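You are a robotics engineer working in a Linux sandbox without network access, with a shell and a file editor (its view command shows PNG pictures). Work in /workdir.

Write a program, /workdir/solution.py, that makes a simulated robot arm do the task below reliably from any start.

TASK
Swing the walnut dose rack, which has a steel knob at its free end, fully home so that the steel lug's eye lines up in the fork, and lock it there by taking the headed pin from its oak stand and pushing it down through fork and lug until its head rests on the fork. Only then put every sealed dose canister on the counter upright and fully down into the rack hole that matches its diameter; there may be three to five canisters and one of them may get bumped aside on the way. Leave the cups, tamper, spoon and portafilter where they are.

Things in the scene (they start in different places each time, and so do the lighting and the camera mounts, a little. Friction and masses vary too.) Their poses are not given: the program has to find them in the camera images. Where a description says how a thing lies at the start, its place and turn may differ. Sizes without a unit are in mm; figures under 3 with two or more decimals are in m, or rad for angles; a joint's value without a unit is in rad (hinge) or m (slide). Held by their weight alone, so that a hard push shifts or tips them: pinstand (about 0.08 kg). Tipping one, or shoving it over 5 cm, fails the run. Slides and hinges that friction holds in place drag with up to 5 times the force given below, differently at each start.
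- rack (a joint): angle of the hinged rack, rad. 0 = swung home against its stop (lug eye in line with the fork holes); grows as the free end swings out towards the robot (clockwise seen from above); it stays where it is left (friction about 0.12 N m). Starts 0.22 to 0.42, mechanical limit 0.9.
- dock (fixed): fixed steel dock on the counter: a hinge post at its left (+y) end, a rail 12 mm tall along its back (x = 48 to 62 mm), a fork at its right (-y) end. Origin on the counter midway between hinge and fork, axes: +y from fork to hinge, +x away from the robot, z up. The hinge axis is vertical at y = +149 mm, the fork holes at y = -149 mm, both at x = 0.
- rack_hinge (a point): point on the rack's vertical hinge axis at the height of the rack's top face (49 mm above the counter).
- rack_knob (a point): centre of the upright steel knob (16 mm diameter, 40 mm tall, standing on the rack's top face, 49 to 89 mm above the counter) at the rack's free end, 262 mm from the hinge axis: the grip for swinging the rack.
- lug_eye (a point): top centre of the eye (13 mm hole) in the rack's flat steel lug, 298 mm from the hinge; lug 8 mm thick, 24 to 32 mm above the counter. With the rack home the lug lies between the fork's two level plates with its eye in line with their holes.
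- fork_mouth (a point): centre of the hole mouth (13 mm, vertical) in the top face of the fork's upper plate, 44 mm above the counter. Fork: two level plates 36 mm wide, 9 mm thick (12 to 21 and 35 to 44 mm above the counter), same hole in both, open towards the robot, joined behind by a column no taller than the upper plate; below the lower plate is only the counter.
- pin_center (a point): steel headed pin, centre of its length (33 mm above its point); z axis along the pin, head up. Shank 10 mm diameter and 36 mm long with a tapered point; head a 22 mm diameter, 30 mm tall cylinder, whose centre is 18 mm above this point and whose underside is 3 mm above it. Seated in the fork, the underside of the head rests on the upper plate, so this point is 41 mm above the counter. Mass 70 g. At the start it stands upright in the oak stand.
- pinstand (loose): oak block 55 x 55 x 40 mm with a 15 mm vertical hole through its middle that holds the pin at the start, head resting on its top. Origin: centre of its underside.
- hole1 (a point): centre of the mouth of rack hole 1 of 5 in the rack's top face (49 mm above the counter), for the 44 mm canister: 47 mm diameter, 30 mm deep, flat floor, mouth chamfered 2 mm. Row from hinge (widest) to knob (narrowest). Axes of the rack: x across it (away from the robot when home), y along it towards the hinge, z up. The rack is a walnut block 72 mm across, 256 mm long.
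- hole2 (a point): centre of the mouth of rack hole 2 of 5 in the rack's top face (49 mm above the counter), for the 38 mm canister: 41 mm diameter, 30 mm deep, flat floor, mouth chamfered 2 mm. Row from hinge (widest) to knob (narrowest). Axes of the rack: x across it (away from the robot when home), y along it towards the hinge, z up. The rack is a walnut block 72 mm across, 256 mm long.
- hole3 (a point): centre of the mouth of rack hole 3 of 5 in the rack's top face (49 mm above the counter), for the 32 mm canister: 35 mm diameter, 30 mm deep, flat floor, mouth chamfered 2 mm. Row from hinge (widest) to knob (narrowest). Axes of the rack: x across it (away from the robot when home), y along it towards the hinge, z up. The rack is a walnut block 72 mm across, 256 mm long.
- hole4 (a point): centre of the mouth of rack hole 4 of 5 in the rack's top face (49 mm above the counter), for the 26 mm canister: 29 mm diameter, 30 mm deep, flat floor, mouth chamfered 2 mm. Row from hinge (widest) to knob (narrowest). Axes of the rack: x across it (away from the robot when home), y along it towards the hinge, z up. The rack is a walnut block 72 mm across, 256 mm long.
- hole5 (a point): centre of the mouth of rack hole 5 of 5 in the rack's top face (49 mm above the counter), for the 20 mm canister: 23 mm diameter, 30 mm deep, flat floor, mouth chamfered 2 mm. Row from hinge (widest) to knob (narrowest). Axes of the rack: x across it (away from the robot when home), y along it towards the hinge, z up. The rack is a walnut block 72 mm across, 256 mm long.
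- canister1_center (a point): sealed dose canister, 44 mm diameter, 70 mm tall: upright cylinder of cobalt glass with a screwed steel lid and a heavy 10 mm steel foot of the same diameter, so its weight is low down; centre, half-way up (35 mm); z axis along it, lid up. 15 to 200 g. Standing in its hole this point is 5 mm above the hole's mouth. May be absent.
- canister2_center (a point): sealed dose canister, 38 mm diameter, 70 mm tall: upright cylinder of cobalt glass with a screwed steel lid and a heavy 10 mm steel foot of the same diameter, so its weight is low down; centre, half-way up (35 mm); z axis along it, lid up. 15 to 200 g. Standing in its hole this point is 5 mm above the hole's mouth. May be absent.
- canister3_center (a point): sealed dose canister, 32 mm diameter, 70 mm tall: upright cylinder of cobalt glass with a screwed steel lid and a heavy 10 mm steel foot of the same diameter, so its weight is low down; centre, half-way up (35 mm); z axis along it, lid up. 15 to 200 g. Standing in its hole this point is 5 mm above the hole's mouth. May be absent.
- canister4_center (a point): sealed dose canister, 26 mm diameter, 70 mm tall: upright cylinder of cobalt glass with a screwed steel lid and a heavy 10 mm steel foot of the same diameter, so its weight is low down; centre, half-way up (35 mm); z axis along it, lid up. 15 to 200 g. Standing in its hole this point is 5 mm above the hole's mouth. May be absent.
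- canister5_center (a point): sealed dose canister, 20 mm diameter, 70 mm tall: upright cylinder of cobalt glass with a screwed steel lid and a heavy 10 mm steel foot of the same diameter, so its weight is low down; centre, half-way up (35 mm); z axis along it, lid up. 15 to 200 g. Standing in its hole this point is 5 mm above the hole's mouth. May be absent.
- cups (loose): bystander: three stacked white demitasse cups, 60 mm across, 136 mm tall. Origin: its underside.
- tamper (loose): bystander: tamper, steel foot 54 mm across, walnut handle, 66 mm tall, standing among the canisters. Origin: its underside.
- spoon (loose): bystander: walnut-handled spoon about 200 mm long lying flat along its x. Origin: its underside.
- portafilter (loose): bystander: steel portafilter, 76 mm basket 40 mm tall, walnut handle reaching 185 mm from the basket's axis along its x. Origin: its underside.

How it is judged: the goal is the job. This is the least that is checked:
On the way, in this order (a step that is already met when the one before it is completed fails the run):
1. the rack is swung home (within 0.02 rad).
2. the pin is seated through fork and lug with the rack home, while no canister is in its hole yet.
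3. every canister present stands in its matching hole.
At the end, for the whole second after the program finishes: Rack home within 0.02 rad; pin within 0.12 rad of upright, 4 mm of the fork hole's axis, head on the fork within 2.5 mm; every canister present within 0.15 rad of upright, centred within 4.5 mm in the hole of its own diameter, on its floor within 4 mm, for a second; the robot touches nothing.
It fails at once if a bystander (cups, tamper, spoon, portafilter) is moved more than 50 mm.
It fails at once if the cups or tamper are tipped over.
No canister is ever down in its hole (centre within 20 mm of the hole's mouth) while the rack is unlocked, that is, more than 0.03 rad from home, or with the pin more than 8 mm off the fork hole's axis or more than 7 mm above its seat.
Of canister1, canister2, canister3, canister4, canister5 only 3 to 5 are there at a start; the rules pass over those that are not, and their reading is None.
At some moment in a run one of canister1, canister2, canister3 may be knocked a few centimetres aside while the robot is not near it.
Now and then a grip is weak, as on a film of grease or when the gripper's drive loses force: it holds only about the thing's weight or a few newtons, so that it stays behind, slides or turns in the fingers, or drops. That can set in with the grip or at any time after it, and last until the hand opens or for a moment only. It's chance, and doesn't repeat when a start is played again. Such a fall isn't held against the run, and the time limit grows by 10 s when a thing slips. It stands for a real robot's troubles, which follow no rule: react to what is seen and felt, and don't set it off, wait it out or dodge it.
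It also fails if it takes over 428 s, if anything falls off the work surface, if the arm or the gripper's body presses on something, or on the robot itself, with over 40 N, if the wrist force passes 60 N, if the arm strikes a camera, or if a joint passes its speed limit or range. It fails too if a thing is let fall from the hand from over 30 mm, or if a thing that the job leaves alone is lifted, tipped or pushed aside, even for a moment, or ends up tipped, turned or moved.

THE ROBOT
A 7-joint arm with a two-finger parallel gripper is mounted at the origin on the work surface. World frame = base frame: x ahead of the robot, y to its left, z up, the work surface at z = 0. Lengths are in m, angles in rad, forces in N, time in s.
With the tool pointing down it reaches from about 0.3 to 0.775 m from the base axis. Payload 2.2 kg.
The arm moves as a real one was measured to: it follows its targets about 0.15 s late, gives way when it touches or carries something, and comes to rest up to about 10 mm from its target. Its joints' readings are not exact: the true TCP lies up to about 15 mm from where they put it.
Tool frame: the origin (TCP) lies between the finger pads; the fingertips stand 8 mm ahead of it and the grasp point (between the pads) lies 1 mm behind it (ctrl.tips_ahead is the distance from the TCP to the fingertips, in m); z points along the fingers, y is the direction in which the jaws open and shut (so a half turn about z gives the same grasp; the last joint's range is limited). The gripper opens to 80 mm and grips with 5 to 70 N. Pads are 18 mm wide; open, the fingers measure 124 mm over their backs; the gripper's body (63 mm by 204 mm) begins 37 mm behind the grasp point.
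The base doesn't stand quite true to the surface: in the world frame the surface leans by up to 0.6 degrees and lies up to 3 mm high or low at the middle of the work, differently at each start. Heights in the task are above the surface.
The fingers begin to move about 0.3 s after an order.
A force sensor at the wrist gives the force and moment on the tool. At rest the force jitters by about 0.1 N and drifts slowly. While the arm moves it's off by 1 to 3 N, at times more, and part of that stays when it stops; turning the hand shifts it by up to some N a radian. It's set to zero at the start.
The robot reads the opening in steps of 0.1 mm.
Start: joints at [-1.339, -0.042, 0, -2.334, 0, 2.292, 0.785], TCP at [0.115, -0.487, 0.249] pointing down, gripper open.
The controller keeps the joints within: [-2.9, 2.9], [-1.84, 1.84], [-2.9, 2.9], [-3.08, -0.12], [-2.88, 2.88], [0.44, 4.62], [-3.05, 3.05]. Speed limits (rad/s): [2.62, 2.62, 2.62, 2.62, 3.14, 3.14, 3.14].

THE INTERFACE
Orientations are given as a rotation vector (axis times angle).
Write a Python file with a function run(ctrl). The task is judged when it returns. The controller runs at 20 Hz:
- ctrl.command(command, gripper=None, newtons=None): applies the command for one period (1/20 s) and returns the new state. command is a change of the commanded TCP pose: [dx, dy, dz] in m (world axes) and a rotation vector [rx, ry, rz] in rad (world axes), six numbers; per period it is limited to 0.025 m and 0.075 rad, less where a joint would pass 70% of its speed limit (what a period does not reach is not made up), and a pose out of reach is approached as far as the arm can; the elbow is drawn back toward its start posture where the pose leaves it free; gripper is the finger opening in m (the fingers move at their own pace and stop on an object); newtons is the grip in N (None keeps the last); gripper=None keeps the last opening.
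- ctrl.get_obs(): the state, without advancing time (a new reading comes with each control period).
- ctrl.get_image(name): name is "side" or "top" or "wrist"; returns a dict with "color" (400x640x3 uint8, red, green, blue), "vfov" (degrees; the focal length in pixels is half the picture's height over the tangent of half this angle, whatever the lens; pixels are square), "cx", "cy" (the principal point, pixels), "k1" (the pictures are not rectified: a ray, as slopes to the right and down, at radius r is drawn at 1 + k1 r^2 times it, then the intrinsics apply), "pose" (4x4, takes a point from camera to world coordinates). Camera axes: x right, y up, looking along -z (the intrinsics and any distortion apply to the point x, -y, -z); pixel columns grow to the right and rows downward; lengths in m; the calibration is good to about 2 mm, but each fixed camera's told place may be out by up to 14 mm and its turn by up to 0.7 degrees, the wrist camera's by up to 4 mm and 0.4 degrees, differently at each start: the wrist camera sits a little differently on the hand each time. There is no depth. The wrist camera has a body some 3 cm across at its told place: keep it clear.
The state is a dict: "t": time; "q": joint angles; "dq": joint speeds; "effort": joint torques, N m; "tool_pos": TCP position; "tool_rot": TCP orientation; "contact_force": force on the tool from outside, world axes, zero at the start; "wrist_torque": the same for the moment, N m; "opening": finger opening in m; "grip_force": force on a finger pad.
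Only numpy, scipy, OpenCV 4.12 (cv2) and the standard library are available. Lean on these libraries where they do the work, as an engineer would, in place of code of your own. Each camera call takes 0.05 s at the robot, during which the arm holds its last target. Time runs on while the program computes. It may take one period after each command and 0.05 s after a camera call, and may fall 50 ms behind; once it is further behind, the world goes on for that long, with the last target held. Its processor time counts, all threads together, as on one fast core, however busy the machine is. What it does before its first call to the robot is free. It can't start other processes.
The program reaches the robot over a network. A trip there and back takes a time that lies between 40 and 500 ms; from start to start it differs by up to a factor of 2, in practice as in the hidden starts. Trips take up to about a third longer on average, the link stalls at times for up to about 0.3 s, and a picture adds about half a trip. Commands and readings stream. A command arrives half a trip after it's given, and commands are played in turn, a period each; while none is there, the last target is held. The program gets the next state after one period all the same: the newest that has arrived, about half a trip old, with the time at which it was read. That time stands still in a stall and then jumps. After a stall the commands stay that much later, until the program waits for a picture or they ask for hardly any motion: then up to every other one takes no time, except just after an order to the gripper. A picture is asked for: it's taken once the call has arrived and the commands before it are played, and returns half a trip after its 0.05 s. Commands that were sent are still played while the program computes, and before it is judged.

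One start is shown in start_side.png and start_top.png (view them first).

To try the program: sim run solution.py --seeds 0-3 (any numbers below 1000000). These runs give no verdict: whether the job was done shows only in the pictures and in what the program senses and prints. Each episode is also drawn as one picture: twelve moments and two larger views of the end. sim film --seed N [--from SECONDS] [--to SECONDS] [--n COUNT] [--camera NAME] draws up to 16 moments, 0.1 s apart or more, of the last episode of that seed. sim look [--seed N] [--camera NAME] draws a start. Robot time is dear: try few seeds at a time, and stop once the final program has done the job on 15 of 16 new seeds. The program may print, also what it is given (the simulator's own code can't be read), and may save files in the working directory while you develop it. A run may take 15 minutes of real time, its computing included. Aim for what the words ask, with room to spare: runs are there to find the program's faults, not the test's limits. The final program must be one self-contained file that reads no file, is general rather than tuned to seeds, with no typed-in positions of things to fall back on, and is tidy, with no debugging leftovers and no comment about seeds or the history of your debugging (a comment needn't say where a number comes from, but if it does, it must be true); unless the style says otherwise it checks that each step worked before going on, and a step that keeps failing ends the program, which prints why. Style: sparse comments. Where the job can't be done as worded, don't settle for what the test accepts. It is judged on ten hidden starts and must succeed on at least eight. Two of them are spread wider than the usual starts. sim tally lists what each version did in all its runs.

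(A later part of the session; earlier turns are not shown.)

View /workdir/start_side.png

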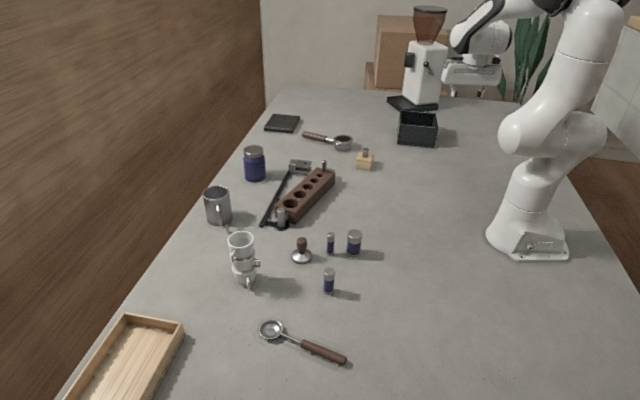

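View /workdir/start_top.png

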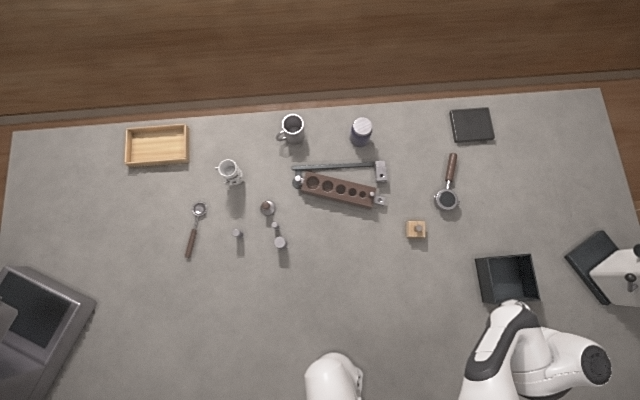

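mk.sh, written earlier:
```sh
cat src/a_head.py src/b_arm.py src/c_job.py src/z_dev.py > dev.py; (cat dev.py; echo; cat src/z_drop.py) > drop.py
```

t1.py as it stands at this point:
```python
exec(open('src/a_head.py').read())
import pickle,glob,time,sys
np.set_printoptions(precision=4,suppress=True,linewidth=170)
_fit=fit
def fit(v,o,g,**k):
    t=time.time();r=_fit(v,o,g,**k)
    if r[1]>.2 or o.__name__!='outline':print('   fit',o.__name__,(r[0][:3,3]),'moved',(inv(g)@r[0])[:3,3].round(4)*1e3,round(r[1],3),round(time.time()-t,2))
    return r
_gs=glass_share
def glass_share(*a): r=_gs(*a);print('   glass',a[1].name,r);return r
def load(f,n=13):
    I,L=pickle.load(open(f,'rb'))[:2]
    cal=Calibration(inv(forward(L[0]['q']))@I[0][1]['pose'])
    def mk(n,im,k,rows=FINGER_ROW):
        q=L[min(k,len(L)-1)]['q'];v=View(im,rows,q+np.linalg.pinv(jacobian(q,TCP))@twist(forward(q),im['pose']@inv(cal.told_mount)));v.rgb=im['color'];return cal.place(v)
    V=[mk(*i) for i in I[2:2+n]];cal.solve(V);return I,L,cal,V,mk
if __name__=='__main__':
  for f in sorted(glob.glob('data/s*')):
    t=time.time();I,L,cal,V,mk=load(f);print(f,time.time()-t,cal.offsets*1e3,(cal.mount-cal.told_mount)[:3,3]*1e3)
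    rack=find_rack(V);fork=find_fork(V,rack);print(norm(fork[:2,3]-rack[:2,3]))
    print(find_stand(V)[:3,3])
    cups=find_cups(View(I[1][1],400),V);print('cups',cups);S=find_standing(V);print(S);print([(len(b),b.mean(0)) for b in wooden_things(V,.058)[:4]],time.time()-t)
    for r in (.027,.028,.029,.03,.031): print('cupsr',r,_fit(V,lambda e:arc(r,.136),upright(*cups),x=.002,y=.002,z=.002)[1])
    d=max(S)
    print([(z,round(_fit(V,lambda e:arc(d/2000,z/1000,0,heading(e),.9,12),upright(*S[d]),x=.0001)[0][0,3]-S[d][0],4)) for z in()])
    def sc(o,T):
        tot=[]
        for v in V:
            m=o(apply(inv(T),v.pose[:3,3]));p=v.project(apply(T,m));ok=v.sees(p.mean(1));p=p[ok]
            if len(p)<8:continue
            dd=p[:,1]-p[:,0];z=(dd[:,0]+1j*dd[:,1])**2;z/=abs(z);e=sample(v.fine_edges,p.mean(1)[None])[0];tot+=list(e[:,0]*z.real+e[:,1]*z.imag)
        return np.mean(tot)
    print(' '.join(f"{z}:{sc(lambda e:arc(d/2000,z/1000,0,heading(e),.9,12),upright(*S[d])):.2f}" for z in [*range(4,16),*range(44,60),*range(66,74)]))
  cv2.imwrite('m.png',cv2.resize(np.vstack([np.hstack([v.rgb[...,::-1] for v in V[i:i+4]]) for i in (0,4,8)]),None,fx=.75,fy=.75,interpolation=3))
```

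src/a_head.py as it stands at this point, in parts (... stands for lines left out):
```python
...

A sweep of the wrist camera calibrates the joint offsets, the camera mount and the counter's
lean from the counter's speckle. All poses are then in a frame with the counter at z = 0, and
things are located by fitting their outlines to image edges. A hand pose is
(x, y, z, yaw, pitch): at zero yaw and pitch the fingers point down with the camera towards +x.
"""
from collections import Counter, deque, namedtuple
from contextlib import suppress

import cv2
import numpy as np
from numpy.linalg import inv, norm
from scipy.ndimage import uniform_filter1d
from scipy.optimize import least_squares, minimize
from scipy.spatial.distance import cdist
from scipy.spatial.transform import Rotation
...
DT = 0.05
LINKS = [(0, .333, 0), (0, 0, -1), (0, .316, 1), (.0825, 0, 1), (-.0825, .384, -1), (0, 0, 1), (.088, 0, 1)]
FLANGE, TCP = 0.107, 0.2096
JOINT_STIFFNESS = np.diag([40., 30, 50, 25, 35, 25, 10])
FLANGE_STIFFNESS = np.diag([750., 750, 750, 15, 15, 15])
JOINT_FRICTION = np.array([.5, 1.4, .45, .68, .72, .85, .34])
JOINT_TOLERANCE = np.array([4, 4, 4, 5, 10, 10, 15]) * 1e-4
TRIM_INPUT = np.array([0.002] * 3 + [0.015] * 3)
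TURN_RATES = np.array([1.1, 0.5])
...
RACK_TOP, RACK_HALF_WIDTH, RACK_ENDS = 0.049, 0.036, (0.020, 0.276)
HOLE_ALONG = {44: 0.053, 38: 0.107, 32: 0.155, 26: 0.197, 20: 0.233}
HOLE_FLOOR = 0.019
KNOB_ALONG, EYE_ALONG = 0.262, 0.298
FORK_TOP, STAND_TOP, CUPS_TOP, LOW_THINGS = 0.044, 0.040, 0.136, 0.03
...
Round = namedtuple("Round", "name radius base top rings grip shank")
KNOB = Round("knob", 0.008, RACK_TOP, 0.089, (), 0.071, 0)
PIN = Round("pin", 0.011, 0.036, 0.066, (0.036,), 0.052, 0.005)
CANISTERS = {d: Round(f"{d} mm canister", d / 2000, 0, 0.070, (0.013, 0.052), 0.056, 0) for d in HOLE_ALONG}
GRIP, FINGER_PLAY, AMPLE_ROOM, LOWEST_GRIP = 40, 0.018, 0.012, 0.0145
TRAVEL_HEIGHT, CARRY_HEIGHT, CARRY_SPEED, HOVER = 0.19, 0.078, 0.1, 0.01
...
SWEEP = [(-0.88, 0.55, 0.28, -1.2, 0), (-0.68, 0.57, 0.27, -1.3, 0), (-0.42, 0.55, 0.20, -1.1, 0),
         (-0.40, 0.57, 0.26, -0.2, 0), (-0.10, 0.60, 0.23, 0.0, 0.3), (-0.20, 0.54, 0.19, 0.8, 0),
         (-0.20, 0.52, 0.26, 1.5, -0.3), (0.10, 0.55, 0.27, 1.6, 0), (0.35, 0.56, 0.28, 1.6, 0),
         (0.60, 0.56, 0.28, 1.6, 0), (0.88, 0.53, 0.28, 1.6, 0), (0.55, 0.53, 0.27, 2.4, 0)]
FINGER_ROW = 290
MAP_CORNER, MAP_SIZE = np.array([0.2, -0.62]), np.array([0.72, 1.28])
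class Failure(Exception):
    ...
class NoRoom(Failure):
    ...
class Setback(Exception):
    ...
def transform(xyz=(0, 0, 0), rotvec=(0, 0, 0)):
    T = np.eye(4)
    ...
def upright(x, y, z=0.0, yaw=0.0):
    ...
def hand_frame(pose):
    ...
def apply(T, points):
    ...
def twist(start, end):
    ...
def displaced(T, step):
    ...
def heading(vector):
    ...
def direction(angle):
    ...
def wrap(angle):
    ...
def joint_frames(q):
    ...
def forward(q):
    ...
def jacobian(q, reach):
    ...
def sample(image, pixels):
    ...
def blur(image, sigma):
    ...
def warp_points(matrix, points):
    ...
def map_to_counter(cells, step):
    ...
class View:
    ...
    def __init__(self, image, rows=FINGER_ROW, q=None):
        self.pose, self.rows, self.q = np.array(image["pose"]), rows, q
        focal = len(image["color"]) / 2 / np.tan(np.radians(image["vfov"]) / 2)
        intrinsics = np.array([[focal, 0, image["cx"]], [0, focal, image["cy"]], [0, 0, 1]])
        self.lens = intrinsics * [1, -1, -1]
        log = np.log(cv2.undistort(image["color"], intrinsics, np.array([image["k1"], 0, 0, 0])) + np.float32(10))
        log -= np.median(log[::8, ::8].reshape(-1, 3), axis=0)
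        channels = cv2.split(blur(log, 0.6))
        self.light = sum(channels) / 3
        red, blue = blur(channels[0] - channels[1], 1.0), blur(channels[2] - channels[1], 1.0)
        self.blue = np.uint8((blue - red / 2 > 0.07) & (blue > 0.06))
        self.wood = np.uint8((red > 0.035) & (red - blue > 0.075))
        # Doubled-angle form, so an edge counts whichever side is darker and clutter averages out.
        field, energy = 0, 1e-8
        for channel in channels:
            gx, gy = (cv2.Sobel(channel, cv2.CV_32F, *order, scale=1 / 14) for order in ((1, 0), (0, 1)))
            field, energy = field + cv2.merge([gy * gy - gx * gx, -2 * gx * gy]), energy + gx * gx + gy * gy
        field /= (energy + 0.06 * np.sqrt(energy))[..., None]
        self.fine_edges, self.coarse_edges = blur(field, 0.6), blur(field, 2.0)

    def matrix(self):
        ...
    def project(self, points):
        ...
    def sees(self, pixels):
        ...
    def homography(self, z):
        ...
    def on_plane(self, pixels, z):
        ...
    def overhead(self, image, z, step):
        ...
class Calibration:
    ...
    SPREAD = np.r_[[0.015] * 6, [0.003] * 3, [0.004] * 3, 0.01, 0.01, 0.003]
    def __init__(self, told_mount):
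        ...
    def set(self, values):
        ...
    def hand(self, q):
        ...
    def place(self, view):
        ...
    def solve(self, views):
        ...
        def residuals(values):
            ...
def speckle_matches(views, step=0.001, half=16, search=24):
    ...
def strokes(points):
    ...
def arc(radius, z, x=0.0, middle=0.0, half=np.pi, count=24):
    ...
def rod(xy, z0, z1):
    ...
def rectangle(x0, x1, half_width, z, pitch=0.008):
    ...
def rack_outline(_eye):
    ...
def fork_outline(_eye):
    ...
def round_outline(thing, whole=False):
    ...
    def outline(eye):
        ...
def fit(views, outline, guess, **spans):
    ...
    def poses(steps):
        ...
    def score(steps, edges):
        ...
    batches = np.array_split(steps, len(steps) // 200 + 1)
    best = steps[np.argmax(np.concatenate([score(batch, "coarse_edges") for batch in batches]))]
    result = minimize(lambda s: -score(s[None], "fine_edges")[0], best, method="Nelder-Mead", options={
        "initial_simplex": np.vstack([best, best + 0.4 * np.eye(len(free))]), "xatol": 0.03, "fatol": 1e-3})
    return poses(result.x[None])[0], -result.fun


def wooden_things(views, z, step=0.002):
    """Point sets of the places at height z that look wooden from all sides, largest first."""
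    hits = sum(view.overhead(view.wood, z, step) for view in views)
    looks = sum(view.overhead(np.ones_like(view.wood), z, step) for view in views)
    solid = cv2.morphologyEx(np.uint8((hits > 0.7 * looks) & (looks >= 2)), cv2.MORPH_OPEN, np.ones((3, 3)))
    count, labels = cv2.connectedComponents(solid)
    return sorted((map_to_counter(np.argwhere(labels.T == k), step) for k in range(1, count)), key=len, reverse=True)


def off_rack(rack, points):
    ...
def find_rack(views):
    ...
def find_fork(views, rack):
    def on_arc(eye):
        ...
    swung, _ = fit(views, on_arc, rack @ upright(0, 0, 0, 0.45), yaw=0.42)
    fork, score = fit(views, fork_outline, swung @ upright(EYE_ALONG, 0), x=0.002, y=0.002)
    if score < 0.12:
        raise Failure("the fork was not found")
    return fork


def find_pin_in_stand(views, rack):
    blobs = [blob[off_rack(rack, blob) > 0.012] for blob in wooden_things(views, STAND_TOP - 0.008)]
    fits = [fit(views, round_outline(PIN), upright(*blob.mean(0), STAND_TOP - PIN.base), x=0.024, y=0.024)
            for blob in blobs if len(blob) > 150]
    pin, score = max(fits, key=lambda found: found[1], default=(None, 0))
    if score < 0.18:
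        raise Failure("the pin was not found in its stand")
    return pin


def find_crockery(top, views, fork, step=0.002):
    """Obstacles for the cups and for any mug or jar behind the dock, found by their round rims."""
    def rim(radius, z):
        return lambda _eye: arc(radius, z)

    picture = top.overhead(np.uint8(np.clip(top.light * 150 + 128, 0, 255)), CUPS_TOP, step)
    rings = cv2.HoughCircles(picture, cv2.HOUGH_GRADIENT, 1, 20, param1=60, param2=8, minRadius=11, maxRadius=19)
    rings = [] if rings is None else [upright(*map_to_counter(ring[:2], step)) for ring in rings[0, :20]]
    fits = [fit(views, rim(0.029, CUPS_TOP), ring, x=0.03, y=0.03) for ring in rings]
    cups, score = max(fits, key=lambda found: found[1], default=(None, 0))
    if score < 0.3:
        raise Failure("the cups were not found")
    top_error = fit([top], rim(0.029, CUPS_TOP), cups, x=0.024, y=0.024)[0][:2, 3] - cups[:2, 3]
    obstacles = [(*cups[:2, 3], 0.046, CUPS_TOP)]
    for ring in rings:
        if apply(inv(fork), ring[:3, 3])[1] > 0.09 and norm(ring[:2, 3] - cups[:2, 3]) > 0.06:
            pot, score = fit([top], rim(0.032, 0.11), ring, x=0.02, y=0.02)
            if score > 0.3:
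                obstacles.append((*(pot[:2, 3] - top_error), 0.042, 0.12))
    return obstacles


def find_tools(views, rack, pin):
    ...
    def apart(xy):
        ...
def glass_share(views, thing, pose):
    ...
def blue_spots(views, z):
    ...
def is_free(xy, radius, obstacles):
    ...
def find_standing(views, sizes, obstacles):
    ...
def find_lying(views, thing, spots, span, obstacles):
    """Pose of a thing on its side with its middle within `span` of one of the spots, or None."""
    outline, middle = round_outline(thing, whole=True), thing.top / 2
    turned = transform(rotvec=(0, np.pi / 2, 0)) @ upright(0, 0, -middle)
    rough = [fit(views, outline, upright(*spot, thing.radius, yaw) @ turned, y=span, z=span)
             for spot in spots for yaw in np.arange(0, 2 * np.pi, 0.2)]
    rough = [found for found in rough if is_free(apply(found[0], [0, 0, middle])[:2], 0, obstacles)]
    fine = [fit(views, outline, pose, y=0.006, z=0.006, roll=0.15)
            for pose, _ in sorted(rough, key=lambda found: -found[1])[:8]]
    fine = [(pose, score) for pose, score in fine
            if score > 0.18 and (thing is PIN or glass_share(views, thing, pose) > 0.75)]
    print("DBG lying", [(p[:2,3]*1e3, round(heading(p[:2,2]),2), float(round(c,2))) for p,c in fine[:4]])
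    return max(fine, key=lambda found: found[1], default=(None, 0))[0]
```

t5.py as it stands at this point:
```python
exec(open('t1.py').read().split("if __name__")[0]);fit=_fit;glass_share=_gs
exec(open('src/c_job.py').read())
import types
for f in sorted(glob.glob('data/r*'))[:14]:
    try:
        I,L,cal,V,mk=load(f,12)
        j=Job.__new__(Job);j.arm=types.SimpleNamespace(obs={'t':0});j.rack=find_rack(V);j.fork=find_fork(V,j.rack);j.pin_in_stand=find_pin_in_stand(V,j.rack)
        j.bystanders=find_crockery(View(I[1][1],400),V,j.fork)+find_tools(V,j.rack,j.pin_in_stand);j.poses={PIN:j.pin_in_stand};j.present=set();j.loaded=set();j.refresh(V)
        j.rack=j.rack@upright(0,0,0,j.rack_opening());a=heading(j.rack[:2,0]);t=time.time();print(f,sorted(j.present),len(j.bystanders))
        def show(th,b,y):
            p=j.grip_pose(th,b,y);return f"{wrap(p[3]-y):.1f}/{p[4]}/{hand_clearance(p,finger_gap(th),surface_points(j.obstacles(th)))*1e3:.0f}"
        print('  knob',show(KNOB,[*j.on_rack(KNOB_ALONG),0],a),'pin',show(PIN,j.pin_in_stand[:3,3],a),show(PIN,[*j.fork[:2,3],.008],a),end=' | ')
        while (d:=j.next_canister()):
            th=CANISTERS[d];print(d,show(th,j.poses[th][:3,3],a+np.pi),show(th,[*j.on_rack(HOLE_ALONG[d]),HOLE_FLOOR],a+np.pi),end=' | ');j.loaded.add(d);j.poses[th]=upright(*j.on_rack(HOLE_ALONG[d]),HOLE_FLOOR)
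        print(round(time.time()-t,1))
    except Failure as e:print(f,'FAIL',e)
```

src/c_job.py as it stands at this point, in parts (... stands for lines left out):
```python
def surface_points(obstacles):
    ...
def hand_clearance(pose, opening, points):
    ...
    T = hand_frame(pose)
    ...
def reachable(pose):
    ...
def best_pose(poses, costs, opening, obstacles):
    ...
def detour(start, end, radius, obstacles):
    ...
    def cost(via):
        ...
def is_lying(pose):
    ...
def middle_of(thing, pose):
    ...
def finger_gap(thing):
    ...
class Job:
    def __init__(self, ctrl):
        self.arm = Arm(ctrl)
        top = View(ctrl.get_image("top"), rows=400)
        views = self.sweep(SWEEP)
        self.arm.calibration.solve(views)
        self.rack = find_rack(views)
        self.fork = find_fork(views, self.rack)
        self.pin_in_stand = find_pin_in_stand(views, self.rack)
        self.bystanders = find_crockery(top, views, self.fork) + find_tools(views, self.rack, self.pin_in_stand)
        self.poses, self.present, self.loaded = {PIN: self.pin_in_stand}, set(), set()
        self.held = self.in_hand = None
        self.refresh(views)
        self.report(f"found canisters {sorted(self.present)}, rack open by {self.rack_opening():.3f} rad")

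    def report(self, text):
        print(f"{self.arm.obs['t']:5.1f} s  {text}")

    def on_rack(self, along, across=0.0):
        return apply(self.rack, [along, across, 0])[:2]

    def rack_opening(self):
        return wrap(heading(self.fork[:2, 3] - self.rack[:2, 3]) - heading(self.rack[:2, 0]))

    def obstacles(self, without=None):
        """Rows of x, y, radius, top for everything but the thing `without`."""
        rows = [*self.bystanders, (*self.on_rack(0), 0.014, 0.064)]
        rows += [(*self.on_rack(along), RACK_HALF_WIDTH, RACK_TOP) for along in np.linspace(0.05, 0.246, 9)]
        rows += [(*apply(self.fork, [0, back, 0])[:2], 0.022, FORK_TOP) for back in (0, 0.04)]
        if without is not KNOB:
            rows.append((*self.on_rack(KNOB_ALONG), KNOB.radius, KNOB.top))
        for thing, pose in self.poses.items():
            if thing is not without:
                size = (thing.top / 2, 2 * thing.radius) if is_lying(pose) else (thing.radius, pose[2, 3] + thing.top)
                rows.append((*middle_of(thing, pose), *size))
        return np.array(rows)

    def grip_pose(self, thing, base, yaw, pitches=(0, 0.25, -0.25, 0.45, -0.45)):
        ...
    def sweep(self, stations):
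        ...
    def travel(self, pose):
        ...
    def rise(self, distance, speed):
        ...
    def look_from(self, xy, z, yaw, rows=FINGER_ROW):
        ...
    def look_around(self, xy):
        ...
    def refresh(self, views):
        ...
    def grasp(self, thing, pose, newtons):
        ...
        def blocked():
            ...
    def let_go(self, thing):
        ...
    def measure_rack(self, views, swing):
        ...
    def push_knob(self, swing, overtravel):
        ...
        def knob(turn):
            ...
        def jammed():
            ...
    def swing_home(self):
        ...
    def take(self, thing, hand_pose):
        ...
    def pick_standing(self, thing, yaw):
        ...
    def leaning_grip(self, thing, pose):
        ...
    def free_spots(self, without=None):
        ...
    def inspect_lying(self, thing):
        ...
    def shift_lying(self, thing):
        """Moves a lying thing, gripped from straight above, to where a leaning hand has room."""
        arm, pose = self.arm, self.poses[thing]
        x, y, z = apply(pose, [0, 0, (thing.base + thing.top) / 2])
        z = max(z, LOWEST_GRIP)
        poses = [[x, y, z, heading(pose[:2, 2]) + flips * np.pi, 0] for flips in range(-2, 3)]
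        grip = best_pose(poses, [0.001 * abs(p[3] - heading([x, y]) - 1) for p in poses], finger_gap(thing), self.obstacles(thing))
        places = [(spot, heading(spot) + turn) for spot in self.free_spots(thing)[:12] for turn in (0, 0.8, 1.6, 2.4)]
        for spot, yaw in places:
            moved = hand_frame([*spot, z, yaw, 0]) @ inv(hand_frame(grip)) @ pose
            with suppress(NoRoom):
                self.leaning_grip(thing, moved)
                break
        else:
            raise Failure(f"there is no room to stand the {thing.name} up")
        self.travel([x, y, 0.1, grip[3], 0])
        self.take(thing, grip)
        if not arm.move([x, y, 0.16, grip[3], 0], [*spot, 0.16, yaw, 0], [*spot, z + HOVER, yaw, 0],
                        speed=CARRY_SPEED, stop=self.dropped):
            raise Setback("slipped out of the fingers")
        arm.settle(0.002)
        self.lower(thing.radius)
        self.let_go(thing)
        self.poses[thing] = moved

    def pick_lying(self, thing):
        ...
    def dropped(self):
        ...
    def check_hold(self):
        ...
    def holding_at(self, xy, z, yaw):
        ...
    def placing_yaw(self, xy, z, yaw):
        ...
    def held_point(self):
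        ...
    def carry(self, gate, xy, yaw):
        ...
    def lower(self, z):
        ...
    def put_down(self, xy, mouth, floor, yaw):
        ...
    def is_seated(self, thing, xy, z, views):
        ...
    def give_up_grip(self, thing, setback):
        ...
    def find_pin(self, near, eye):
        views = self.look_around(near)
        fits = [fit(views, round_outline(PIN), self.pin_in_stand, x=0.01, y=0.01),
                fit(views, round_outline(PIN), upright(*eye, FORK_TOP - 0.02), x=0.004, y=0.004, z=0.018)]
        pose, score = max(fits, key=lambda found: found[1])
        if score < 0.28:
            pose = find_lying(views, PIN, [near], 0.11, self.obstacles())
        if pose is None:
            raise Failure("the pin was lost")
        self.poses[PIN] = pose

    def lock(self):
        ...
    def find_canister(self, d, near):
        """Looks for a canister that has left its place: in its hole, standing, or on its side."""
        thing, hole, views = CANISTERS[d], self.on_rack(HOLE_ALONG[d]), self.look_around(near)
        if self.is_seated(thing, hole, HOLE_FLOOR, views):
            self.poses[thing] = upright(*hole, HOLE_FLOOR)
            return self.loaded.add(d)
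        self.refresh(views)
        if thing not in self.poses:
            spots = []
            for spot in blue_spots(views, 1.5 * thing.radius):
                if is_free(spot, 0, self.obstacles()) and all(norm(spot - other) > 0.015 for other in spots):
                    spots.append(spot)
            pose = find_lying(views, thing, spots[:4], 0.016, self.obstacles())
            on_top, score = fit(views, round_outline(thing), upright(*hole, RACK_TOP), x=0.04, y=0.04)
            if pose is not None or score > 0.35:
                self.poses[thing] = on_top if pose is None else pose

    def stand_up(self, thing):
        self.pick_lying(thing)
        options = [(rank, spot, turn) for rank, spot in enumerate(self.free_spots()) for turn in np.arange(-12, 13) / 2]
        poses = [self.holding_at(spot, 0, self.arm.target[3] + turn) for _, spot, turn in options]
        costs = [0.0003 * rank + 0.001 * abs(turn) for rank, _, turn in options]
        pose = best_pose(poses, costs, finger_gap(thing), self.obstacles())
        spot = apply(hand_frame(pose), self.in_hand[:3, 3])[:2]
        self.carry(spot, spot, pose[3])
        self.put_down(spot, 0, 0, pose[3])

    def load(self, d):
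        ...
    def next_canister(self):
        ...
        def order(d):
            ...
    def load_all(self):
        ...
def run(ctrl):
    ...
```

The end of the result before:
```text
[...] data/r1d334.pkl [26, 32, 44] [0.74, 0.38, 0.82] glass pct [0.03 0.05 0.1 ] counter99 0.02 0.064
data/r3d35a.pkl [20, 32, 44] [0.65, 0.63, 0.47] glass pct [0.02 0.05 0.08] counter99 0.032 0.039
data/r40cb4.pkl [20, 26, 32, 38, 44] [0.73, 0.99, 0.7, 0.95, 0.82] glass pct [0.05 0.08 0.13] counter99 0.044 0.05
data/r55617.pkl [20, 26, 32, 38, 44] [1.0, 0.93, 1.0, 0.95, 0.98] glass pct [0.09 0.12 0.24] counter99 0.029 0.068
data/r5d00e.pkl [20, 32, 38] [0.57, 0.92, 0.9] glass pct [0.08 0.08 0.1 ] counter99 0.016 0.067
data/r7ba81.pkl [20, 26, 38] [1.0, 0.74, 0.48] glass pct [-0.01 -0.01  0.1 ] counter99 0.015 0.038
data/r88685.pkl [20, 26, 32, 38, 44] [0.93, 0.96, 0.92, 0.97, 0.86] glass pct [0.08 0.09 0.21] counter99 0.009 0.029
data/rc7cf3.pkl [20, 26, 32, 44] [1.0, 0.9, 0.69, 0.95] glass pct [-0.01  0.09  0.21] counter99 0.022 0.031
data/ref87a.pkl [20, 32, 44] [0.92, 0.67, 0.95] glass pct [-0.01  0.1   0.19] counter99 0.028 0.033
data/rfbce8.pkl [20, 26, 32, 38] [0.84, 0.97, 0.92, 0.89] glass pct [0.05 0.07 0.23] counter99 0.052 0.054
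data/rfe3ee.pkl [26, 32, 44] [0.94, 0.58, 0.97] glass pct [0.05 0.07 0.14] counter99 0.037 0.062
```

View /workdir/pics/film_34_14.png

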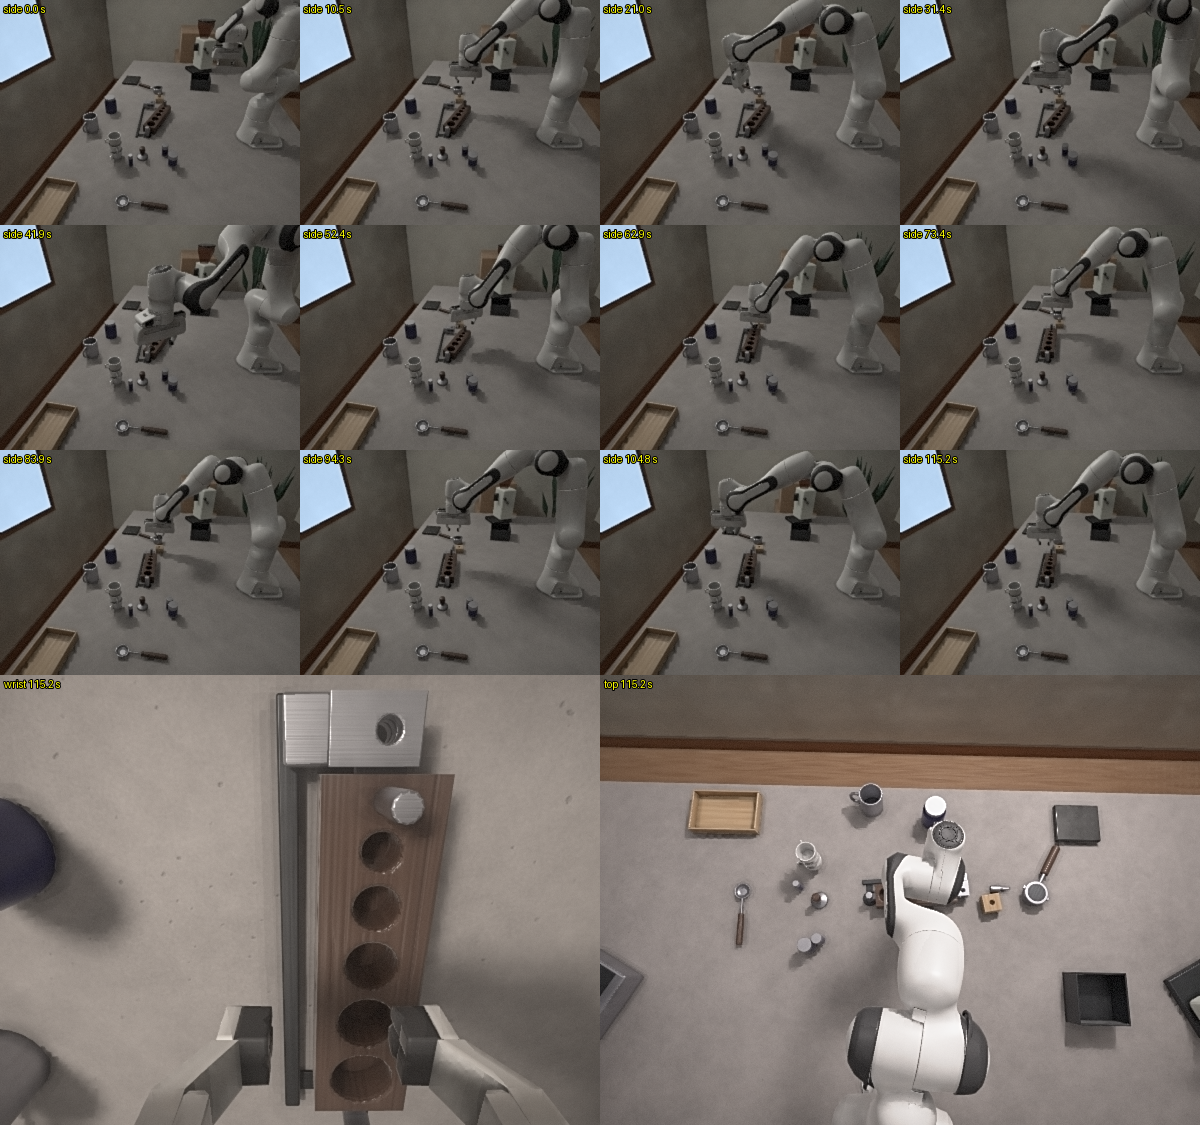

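```bash
cd /workdir; python3 - <<'E'
s=open('src/a_head.py').read()
s=s.replace("""        self.blue = np.uint8((blue - red / 2 > 0.07) & (blue > 0.06))
        self.wood = np.uint8((red > 0.035) & (red - blue > 0.075))
""","""        # Colours are faint in some lights; glass is also dark, so less blue will do where it is dark.
        self.blue = np.uint8(np.minimum(blue - red / 2 - 0.01, blue) > np.where(self.light < -0.25, 0.03, 0.06))
        self.wood = np.uint8((red > 0.025) & (red - blue > 0.06))
""")
s=s.replace("""            if score > 0.18 and (thing is PIN or glass_share(views, thing, pose) > 0.75)]""","""            if (score > 0.3 if thing is PIN else score > 0.18 and glass_share(views, thing, pose) > 0.7)]""")
open('src/a_head.py','w').write(s)
s=open('src/c_job.py').read()
s=s.replace("""        if without is not KNOB:""","""        rows += [(*apply(self.fork, [-along, 0.055, 0])[:2], 0.018, 0.012) for along in np.arange(0, 0.33, 0.02)]
        if without is not KNOB:""")
s=s.replace("""            pose = find_lying(views, PIN, [near], 0.11, self.obstacles())""","""            spots = [near + offset for offset in product((-0.12, -0.04, 0.04, 0.12), repeat=2)]
            pose = find_lying(views, PIN, spots, 0.04, self.obstacles())""")
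i=s.index("        self.refresh(views)\n        if thing not in self.poses:");j=s.index("    def stand_up")
s=s[:i]+'''        self.refresh(views)
        if thing in self.poses:
            return
        spots, obstacles = [], self.obstacles()
        for spot in blue_spots(views, 1.5 * thing.radius):
            if is_free(spot, 0, obstacles) and all(norm(spot - other) > 0.015 for other in spots):
                spots.append(spot)
        standing, score = fit(views, round_outline(thing), upright(*near), x=0.09, y=0.09)
        on_rack, rack_score = fit(views, round_outline(thing), upright(*hole, RACK_TOP), x=0.04, y=0.04)
        if score > 0.3 and is_free(standing[:2, 3], 0, obstacles):
            self.poses[thing] = standing
        elif (lying := find_lying(views, thing, spots[:5], 0.016, obstacles)) is not None:
            self.poses[thing] = lying
        elif rack_score > 0.35 and off_rack(self.rack, on_rack[:2, 3]) == 0:
            self.poses[thing] = on_rack

'''+s[j:]
i=s.index("        poses = [[x, y, z, heading(pose[:2, 2]) + flips * np.pi, 0]");j=s.index("        places = [")
s=s[:i]+'''        # Jaws that come at it askew turn it square as they close.
        options = list(product(heading(pose[:2, 2]) + np.arange(-2, 3) * np.pi, (0, 0.25, -0.25, 0.5, -0.5)))
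        costs = [0.001 * abs(yaw - heading([x, y]) - 1) + 0.01 * abs(skew) for yaw, skew in options]
        grip = best_pose([[x, y, z, yaw + skew, 0] for yaw, skew in options], costs, finger_gap(thing),
                         self.obstacles(thing))
        skew = wrap(2 * (grip[3] - heading(pose[:2, 2]))) / 2
        pose = self.poses[thing] = upright(x, y, 0, skew) @ upright(-x, -y) @ pose
'''+s[j:]
open('src/c_job.py','w').write(s)
E
sed -i 's/^from contextlib import suppress/&\nfrom itertools import product/' src/a_head.py; sh mk.sh
cat > t8.py <<'E'
exec(open('t1.py').read().split("if __name__")[0]);fit=_fit;glass_share=_gs
exec(open('src/c_job.py').read())
import types
k=int(sys.argv[1])
for f in sorted(glob.glob('data/r*'))[k::4]:
    I,L,cal,V0,mk=load(f,12)
    for sat in (1,.6):
      def fade(i):
        c=i[1]['color'].astype('f4');g=c.mean(2,keepdims=True);return (i[0],{**i[1],'color':np.uint8(np.clip(g+(c-g)*sat+np.random.randn(*c.shape)*(1-sat)*3+.5,0,255))},i[2])
      V=[mk(*fade(i)) for i in I[2:14]];t=time.time()
      try:
        j=Job.__new__(Job);j.arm=types.SimpleNamespace(obs={'t':0});j.rack=find_rack(V);j.fork=find_fork(V,j.rack);j.pin_in_stand=find_pin_in_stand(V,j.rack)
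        j.bystanders=find_crockery(View(I[1][1],400),V,j.fork)+find_tools(V,j.rack,j.pin_in_stand);j.poses={PIN:j.pin_in_stand};j.present=set();j.loaded=set();j.refresh(V)
        print(f,sat,[(d,round(float(glass_share(V,CANISTERS[d],j.poses[CANISTERS[d]])),2)) for d in sorted(j.present)],'tampers',sum(b[3]==.066 for b in j.bystanders),'rows',len(j.bystanders),'spots',len(blue_spots(V,.031)),round(time.time()-t,1))
      except Failure as e:print(f,sat,'FAIL',e)
E
for k in 0 1 2 3; do python3 t8.py $k > o$k.txt 2>&1 & done; wait; cat o[0-3].txt | grep -v calib
```

```text
data/r08d3e.pkl 1 [(20, 0.93), (32, 0.87), (38, 0.45), (44, 0.78)] tampers 2 rows 51 spots 52 7.8
data/r08d3e.pkl 0.6 [(20, 0.64), (32, 0.68), (44, 0.67)] tampers 2 rows 42 spots 42 7.6
data/r40cb4.pkl 1 [(20, 0.75), (26, 1.0), (32, 0.9), (38, 1.0), (44, 0.82)] tampers 2 rows 55 spots 59 6.6
data/r40cb4.pkl 0.6 [(20, 0.47), (26, 0.98), (32, 0.69), (38, 0.98), (44, 0.67)] tampers 2 rows 50 spots 29 3.1
data/r88685.pkl 1 [(20, 0.99), (26, 1.0), (32, 1.0), (38, 0.98), (44, 0.95)] tampers 1 rows 53 spots 43 6.9
data/r88685.pkl 0.6 [(20, 0.92), (26, 0.97), (32, 0.92), (38, 0.98), (44, 0.79)] tampers 2 rows 48 spots 60 6.1
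data/rfe3ee.pkl 1 [(26, 0.94), (32, 0.95), (44, 0.98)] tampers 2 rows 55 spots 56 4.6
data/rfe3ee.pkl 0.6 [(26, 0.83), (32, 0.62), (44, 0.98)] tampers 2 rows 48 spots 46 4.3
data/r1d30d.pkl 1 [(20, 1.0), (26, 1.0), (38, 0.49)] tampers 2 rows 56 spots 60 9.3
data/r1d30d.pkl 0.6 [(20, 0.97), (26, 1.0), (38, 0.41)] tampers 2 rows 53 spots 66 9.5
data/r55617.pkl 1 [(20, 1.0), (26, 1.0), (32, 1.0), (38, 1.0), (44, 1.0)] tampers 1 rows 53 spots 44 8.4
data/r55617.pkl 0.6 [(20, 1.0), (26, 0.92), (32, 1.0), (38, 0.9), (44, 0.95)] tampers 1 rows 44 spots 48 4.4
data/rc7cf3.pkl 1 [(20, 1.0), (26, 1.0), (32, 0.75), (44, 1.0)] tampers 2 rows 50 spots 32 3.7
data/rc7cf3.pkl 0.6 [(20, 0.98), (26, 0.87), (32, 0.68), (44, 0.97)] tampers 2 rows 47 spots 53 6.2
data/r1d334.pkl 1 [(26, 0.93), (32, 0.81), (44, 0.98)] tampers 2 rows 46 spots 44 6.4
data/r1d334.pkl 0.6 [(26, 0.78), (32, 0.47), (44, 0.82)] tampers 2 rows 37 spots 27 4.1
data/r5d00e.pkl 1 [(20, 0.9), (32, 0.98), (38, 1.0)] tampers 2 rows 46 spots 36 5.2
data/r5d00e.pkl 0.6 [(20, 0.57), (32, 0.97), (38, 0.92)] tampers 2 rows 38 spots 40 7.9
data/ref87a.pkl 1 [(20, 0.93), (32, 0.67), (44, 1.0)] tampers 2 rows 54 spots 42 6.3
data/ref87a.pkl 0.6 [(20, 0.92), (32, 0.67), (44, 0.88)] tampers 2 rows 49 spots 54 6.8
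data/r3d35a.pkl 1 [(20, 1.0), (32, 0.95), (44, 0.78)] tampers 2 rows 45 spots 45 7.4
data/r3d35a.pkl 0.6 [(20, 0.6), (32, 0.67), (44, 0.49)] tampers 1 rows 26 spots 11 2.5
data/r7ba81.pkl 1 [(20, 1.0), (26, 0.97), (38, 0.58)] tampers 2 rows 53 spots 32 7.4
data/r7ba81.pkl 0.6 [(20, 1.0), (26, 0.7), (38, 0.46)] tampers 2 rows 49 spots 11 2.5
data/rfbce8.pkl 1 [(20, 0.97), (26, 1.0), (32, 1.0), (38, 0.89)] tampers 2 rows 56 spots 61 8.5
data/rfbce8.pkl 0.6 [(20, 0.86), (26, 1.0), (32, 0.98), (38, 0.78)] tampers 2 rows 50 spots 40 5.1
```

```bash
cd /workdir; cat > t9.py <<'E'
exec(open('t1.py').read().split("if __name__")[0]);fit=_fit;glass_share=_gs
ims=[]
for f in sorted(glob.glob('data/r*')):
    I,L,cal,V,mk=load(f,12);rack=find_rack(V)
    blobs=[b[off_rack(rack,b)>.012] for b in wooden_things(V,.032)]
    print(f,[(len(b),round(float(fit(V,round_outline(PIN),upright(*b.mean(0),.004),x=.024,y=.024)[1]),2)) for b in blobs if len(b)>150],find_pin_in_stand(V,rack)[:2,3])
    if len(ims)<2:
      row=[]
      for z in(.06,.075,.09,.105):
        A=[v.overhead(v.rgb[...,::-1].copy(),z,.001)[:300,:400].astype('f4') for v in (V[0],V[1])];t=View(I[1][1],400);A.append(t.overhead(I[1][1]['color'][...,::-1].copy(),z,.001)[:300,:400]);s=View(I[0][1],400);s.pose=cal.hand(L[0]['q'])@cal.mount;A.append(s.overhead(I[0][1]['color'][...,::-1].copy(),z,.001)[:300,:400])
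        row.append(np.uint8(np.dstack([A[0].mean(2),A[2].mean(2),A[3].mean(2)]).clip(0,127)*2))
      ims.append(np.hstack(row))
cv2.imwrite('m.png',np.vstack(ims))
E
python3 t9.py | grep -v calib
```

View /workdir/m.png

```text
data/r08d3e.pkl [(867, 0.31), (502, 0.19), (229, 0.04)] [ 0.4471 -0.4562]
data/r1d30d.pkl [(935, 0.39), (650, 0.19), (249, 0.09), (156, 0.24)] [ 0.4498 -0.2661]
data/r1d334.pkl [(661, 0.46), (271, 0.16), (236, 0.07), (168, 0.28)] [ 0.3856 -0.4301]
data/r3d35a.pkl [(883, 0.44), (466, 0.12)] [ 0.5471 -0.3006]
data/r40cb4.pkl [(717, 0.45), (648, 0.21), (190, 0.06)] [ 0.4243 -0.4476]
data/r55617.pkl [(898, 0.38), (660, 0.13), (187, 0.03)] [ 0.3127 -0.309 ]
data/r5d00e.pkl [(1021, 0.41), (328, 0.32), (196, 0.06)] [ 0.4237 -0.2795]
data/r7ba81.pkl [(914, 0.44), (528, 0.16), (207, 0.06), (181, 0.31)] [ 0.3366 -0.4086]
data/r88685.pkl [(872, 0.34), (656, 0.11), (159, 0.03), (152, 0.24)] [ 0.555  -0.4532]
data/rc7cf3.pkl [(628, 0.33), (560, 0.17), (225, 0.09)] [ 0.4519 -0.4317]
data/ref87a.pkl [(969, 0.47), (669, 0.17), (179, 0.06)] [ 0.4536 -0.3113]
data/rfbce8.pkl [(1011, 0.35), (586, 0.26), (251, 0.06)] [ 0.4519 -0.3475]
data/rfe3ee.pkl [(965, 0.41), (600, 0.15), (281, 0.03)] [ 0.3573 -0.2813]
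```

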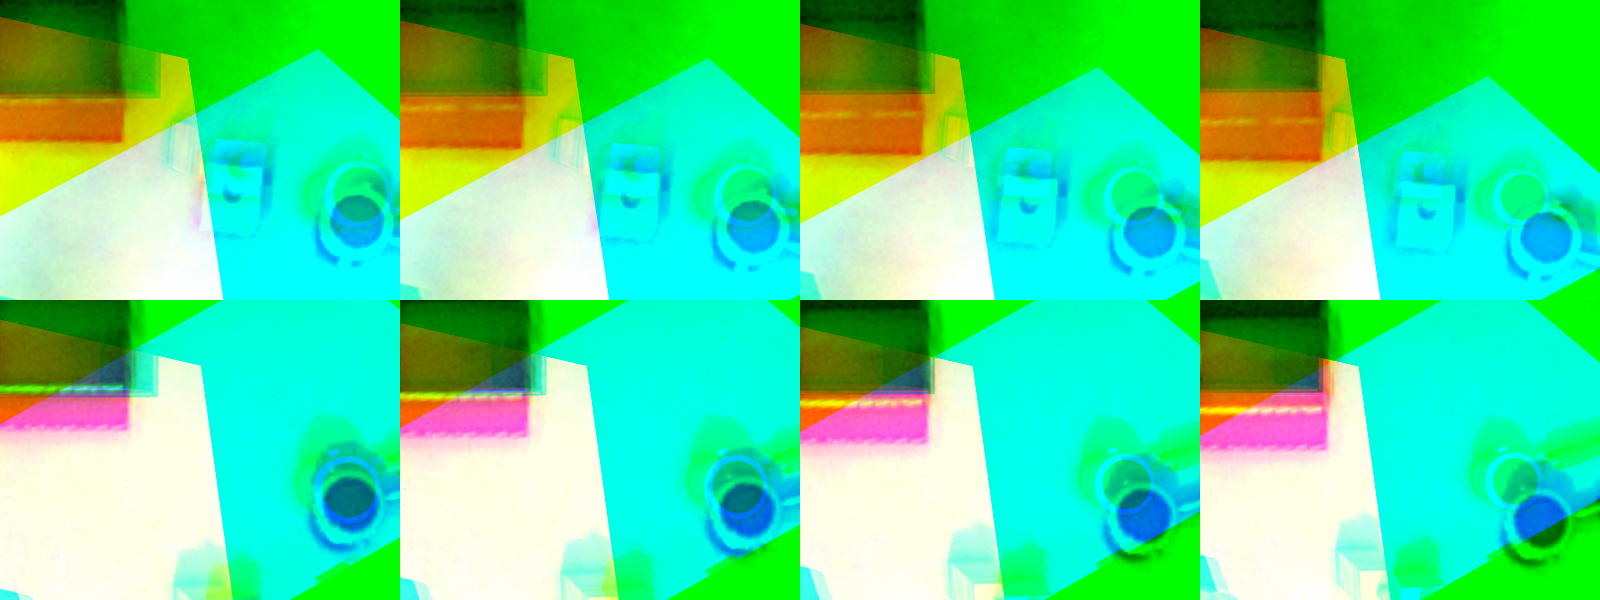

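```bash
cd /workdir; python3 - <<'E'
s=open('src/a_head.py').read()
i=s.index("def find_pin_in_stand");j=s.index("def find_crockery")
s=s[:i]+'''def find_pin_in_stand(views, rack):
    """The pin is the round head that has wood all around it."""
    fits = []
    for blob in wooden_things(views, STAND_TOP - 0.008):
        blob = blob[off_rack(rack, blob) > 0.012]
        if len(blob) > 150:
            pin, score = fit(views, round_outline(PIN), upright(*blob.mean(0), STAND_TOP - PIN.base), x=0.024, y=0.024)
            around = pin[:2, 3] + 0.022 * direction(np.arange(0, 2 * np.pi, 0.4))
            fits.append((pin, score * np.mean(cdist(around, blob).min(1) < 0.004)))
    pin, score = best_fit(fits)
    if score < 0.15:
        raise Failure("the pin was not found in its stand")
    return pin


'''+s[j:]
s=s.replace("def wooden_things",'''def best_fit(fits):
    return max(fits, key=lambda found: found[1], default=(None, 0))


def wooden_things''')
s=s.replace("cups, score = max(fits, key=lambda found: found[1], default=(None, 0))","cups, score = best_fit(fits)").replace("return max(fine, key=lambda found: found[1], default=(None, 0))[0]","return best_fit(fine)[0]")
open('src/a_head.py','w').write(s)
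s=open('src/c_job.py').read()
s=s.replace("max(fits, key=lambda found: found[1])","best_fit(fits)")
open('src/c_job.py','w').write(s)
E
echo 'cat src/a_head.py src/b_arm.py src/c_job.py | grep -v DBG > solution.py' >> mk.sh; sh mk.sh
cat > t9.py <<'E'
exec(open('t1.py').read().split("if __name__")[0]);fit=_fit
_b=best_fit
def best_fit(f):print([round(float(x[1]),2) for x in f]);return _b(f)
for f in sorted(glob.glob('data/r*')):
    I,L,cal,V,mk=load(f,12);find_pin_in_stand(V,find_rack(V))
E
python3 t9.py | grep -v calib; sed 's/^DROPS=.*/DROPS={1:28}/' drop.py > d2.py; sim run d2.py --seeds 13-14 | grep -v "DBG \(pick\|hold shift 0\.\|lowered gap -\?0\)"; awk 'length>120{print FILENAME": "FNR}' solution.py; wc -l solution.py
```

```text
[0.28, 0.12, 0.02]
[0.39, 0.1, 0.03, 0.05]
[0.46, 0.04, 0.02, 0.07]
[0.44, 0.06]
[0.42, 0.11, 0.02]
[0.38, 0.07, 0.01]
[0.38, 0.06, 0.02]
[0.44, 0.1, 0.02, 0.08]
[0.3, 0.05, 0.01, 0.03]
[0.31, 0.1, 0.02]
[0.47, 0.09, 0.02]
[0.35, 0.13, 0.01]
[0.41, 0.08, 0.01]
seed 13: ran (108.49 s, 9.85 s of it while the program computed)
  peaks (forces smoothed over 0.04 s; joint_speed as a share of its limit): {'wrist_N': 2.23, 'joint_speed': 0.39}
  printed:
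    calibrated on 1690 patches, median error 0.12 mm
     48.0 s  found canisters [20, 32, 38], rack open by 0.234 rad
     74.3 s  rack is -0.0005 rad from home
     86.8 s  the pin slipped out of the fingers
    DBG lying [(array([ 693.1, -246.2]), np.float64(-3.04), 0.42), (array([ 622., -248.]), np.float64(-0.09), 0.33), (array([ 622., -248.]), np.float64(-0.09), 0.33), (array([ 622. , -248.2]), np.float64(-0.09), 0.32)]
     96.3 s  the pin lies on its side
    DBG lying [(array([ 693.6, -246.2]), np.float64(-3.04), 0.47), (array([ 693.6, -246.1]), np.float64(-3.04), 0.47), (array([ 693.9, -250.8]), np.float64(-3.07), 0.42), (array([ 693.6, -246.1]), np.float64(-3.04), 0.47)]
    stopped: no room for the hand near [0.643, -0.251, 0.014]
    log data/r5d00e.pkl
seed 14: ran (223.54 s, 24.25 s of it while the program computed)
  peaks (forces smoothed over 0.04 s; joint_speed as a share of its limit): {'wrist_N': 4.36, 'joint_speed': 0.68}
  printed:
    calibrated on 1458 patches, median error 0.13 mm
     46.4 s  found canisters [20, 32, 44], rack open by 0.348 rad
     73.2 s  rack is -0.0008 rad from home
     87.5 s  the pin slipped out of the fingers
    DBG lying [(array([ 669.5, -325.3]), np.float64(2.84), 0.31), (array([ 669.7, -324.6]), np.float64(2.85), 0.32), (array([ 667.7, -330.2]), np.float64(2.75), 0.31)]
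     96.7 s  the pin lies on its side
    DBG lying [(array([ 663.7, -325.2]), np.float64(2.81), 0.33), (array([ 664.2, -322.6]), np.float64(2.86), 0.31)]
    DBG lying [(array([ 435.9, -249.7]), np.float64(-2.93), 0.34), (array([ 437.9, -252.4]), np.float64(-2.98), 0.33)]
    129.1 s  DBG lying grip [ 388.1 -260.1   14.5  213.8 -800. ]
    138.1 s  DBG hold shift 4.8 0.31 0.28 grip 40.0
    140.4 s  the pin slid in the fingers
    DBG lying [(array([ 435.9, -242.4]), np.float64(-2.89), 0.3)]
    152.7 s  the pin lies on its side
    DBG lying [(array([ 435.3, -243.5]), np.float64(-2.92), 0.35), (array([ 436.9, -246. ]), np.float64(-2.96), 0.33), (array([ 435.1, -243.4]), np.float64(-2.92), 0.35)]
    161.1 s  DBG lying grip [ 387.4 -254.2   14.5  218.5 -800. ]
    171.4 s  DBG hold shift 5.0 0.32 0.28 grip 40.0
    173.5 s  the pin slid in the fingers
    DBG lying [(array([ 435.3, -237.6]), np.float64(-2.9), 0.3), (array([ 435.2, -237.5]), np.float64(-2.9), 0.3), (array([ 435.3, -237.5]), np.float64(-2.9), 0.3), (array([ 435.2, -237.4]), np.float64(-2.9), 0.3)]
    185.9 s  the pin lies on its side
    DBG lying [(array([ 435.7, -238.1]), np.float64(-2.92), 0.36), (array([ 433.7, -238.6]), np.float64(-2.92), 0.37)]
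    192.0 s  DBG lying grip [ 385.9 -249.1   14.5  216.6 -800. ]
    202.1 s  DBG hold shift 5.8 0.28 0.35 grip 40.0
    204.4 s  the pin slid in the fingers
    DBG lying []
    stopped: the pin was lost
    log data/r3d35a.pkl
seed 13 drawn, picture: /workdir/pics/film_36_13.png
seed 14 drawn, picture: /workdir/pics/film_36_14.png
2 run
1142 solution.py
```

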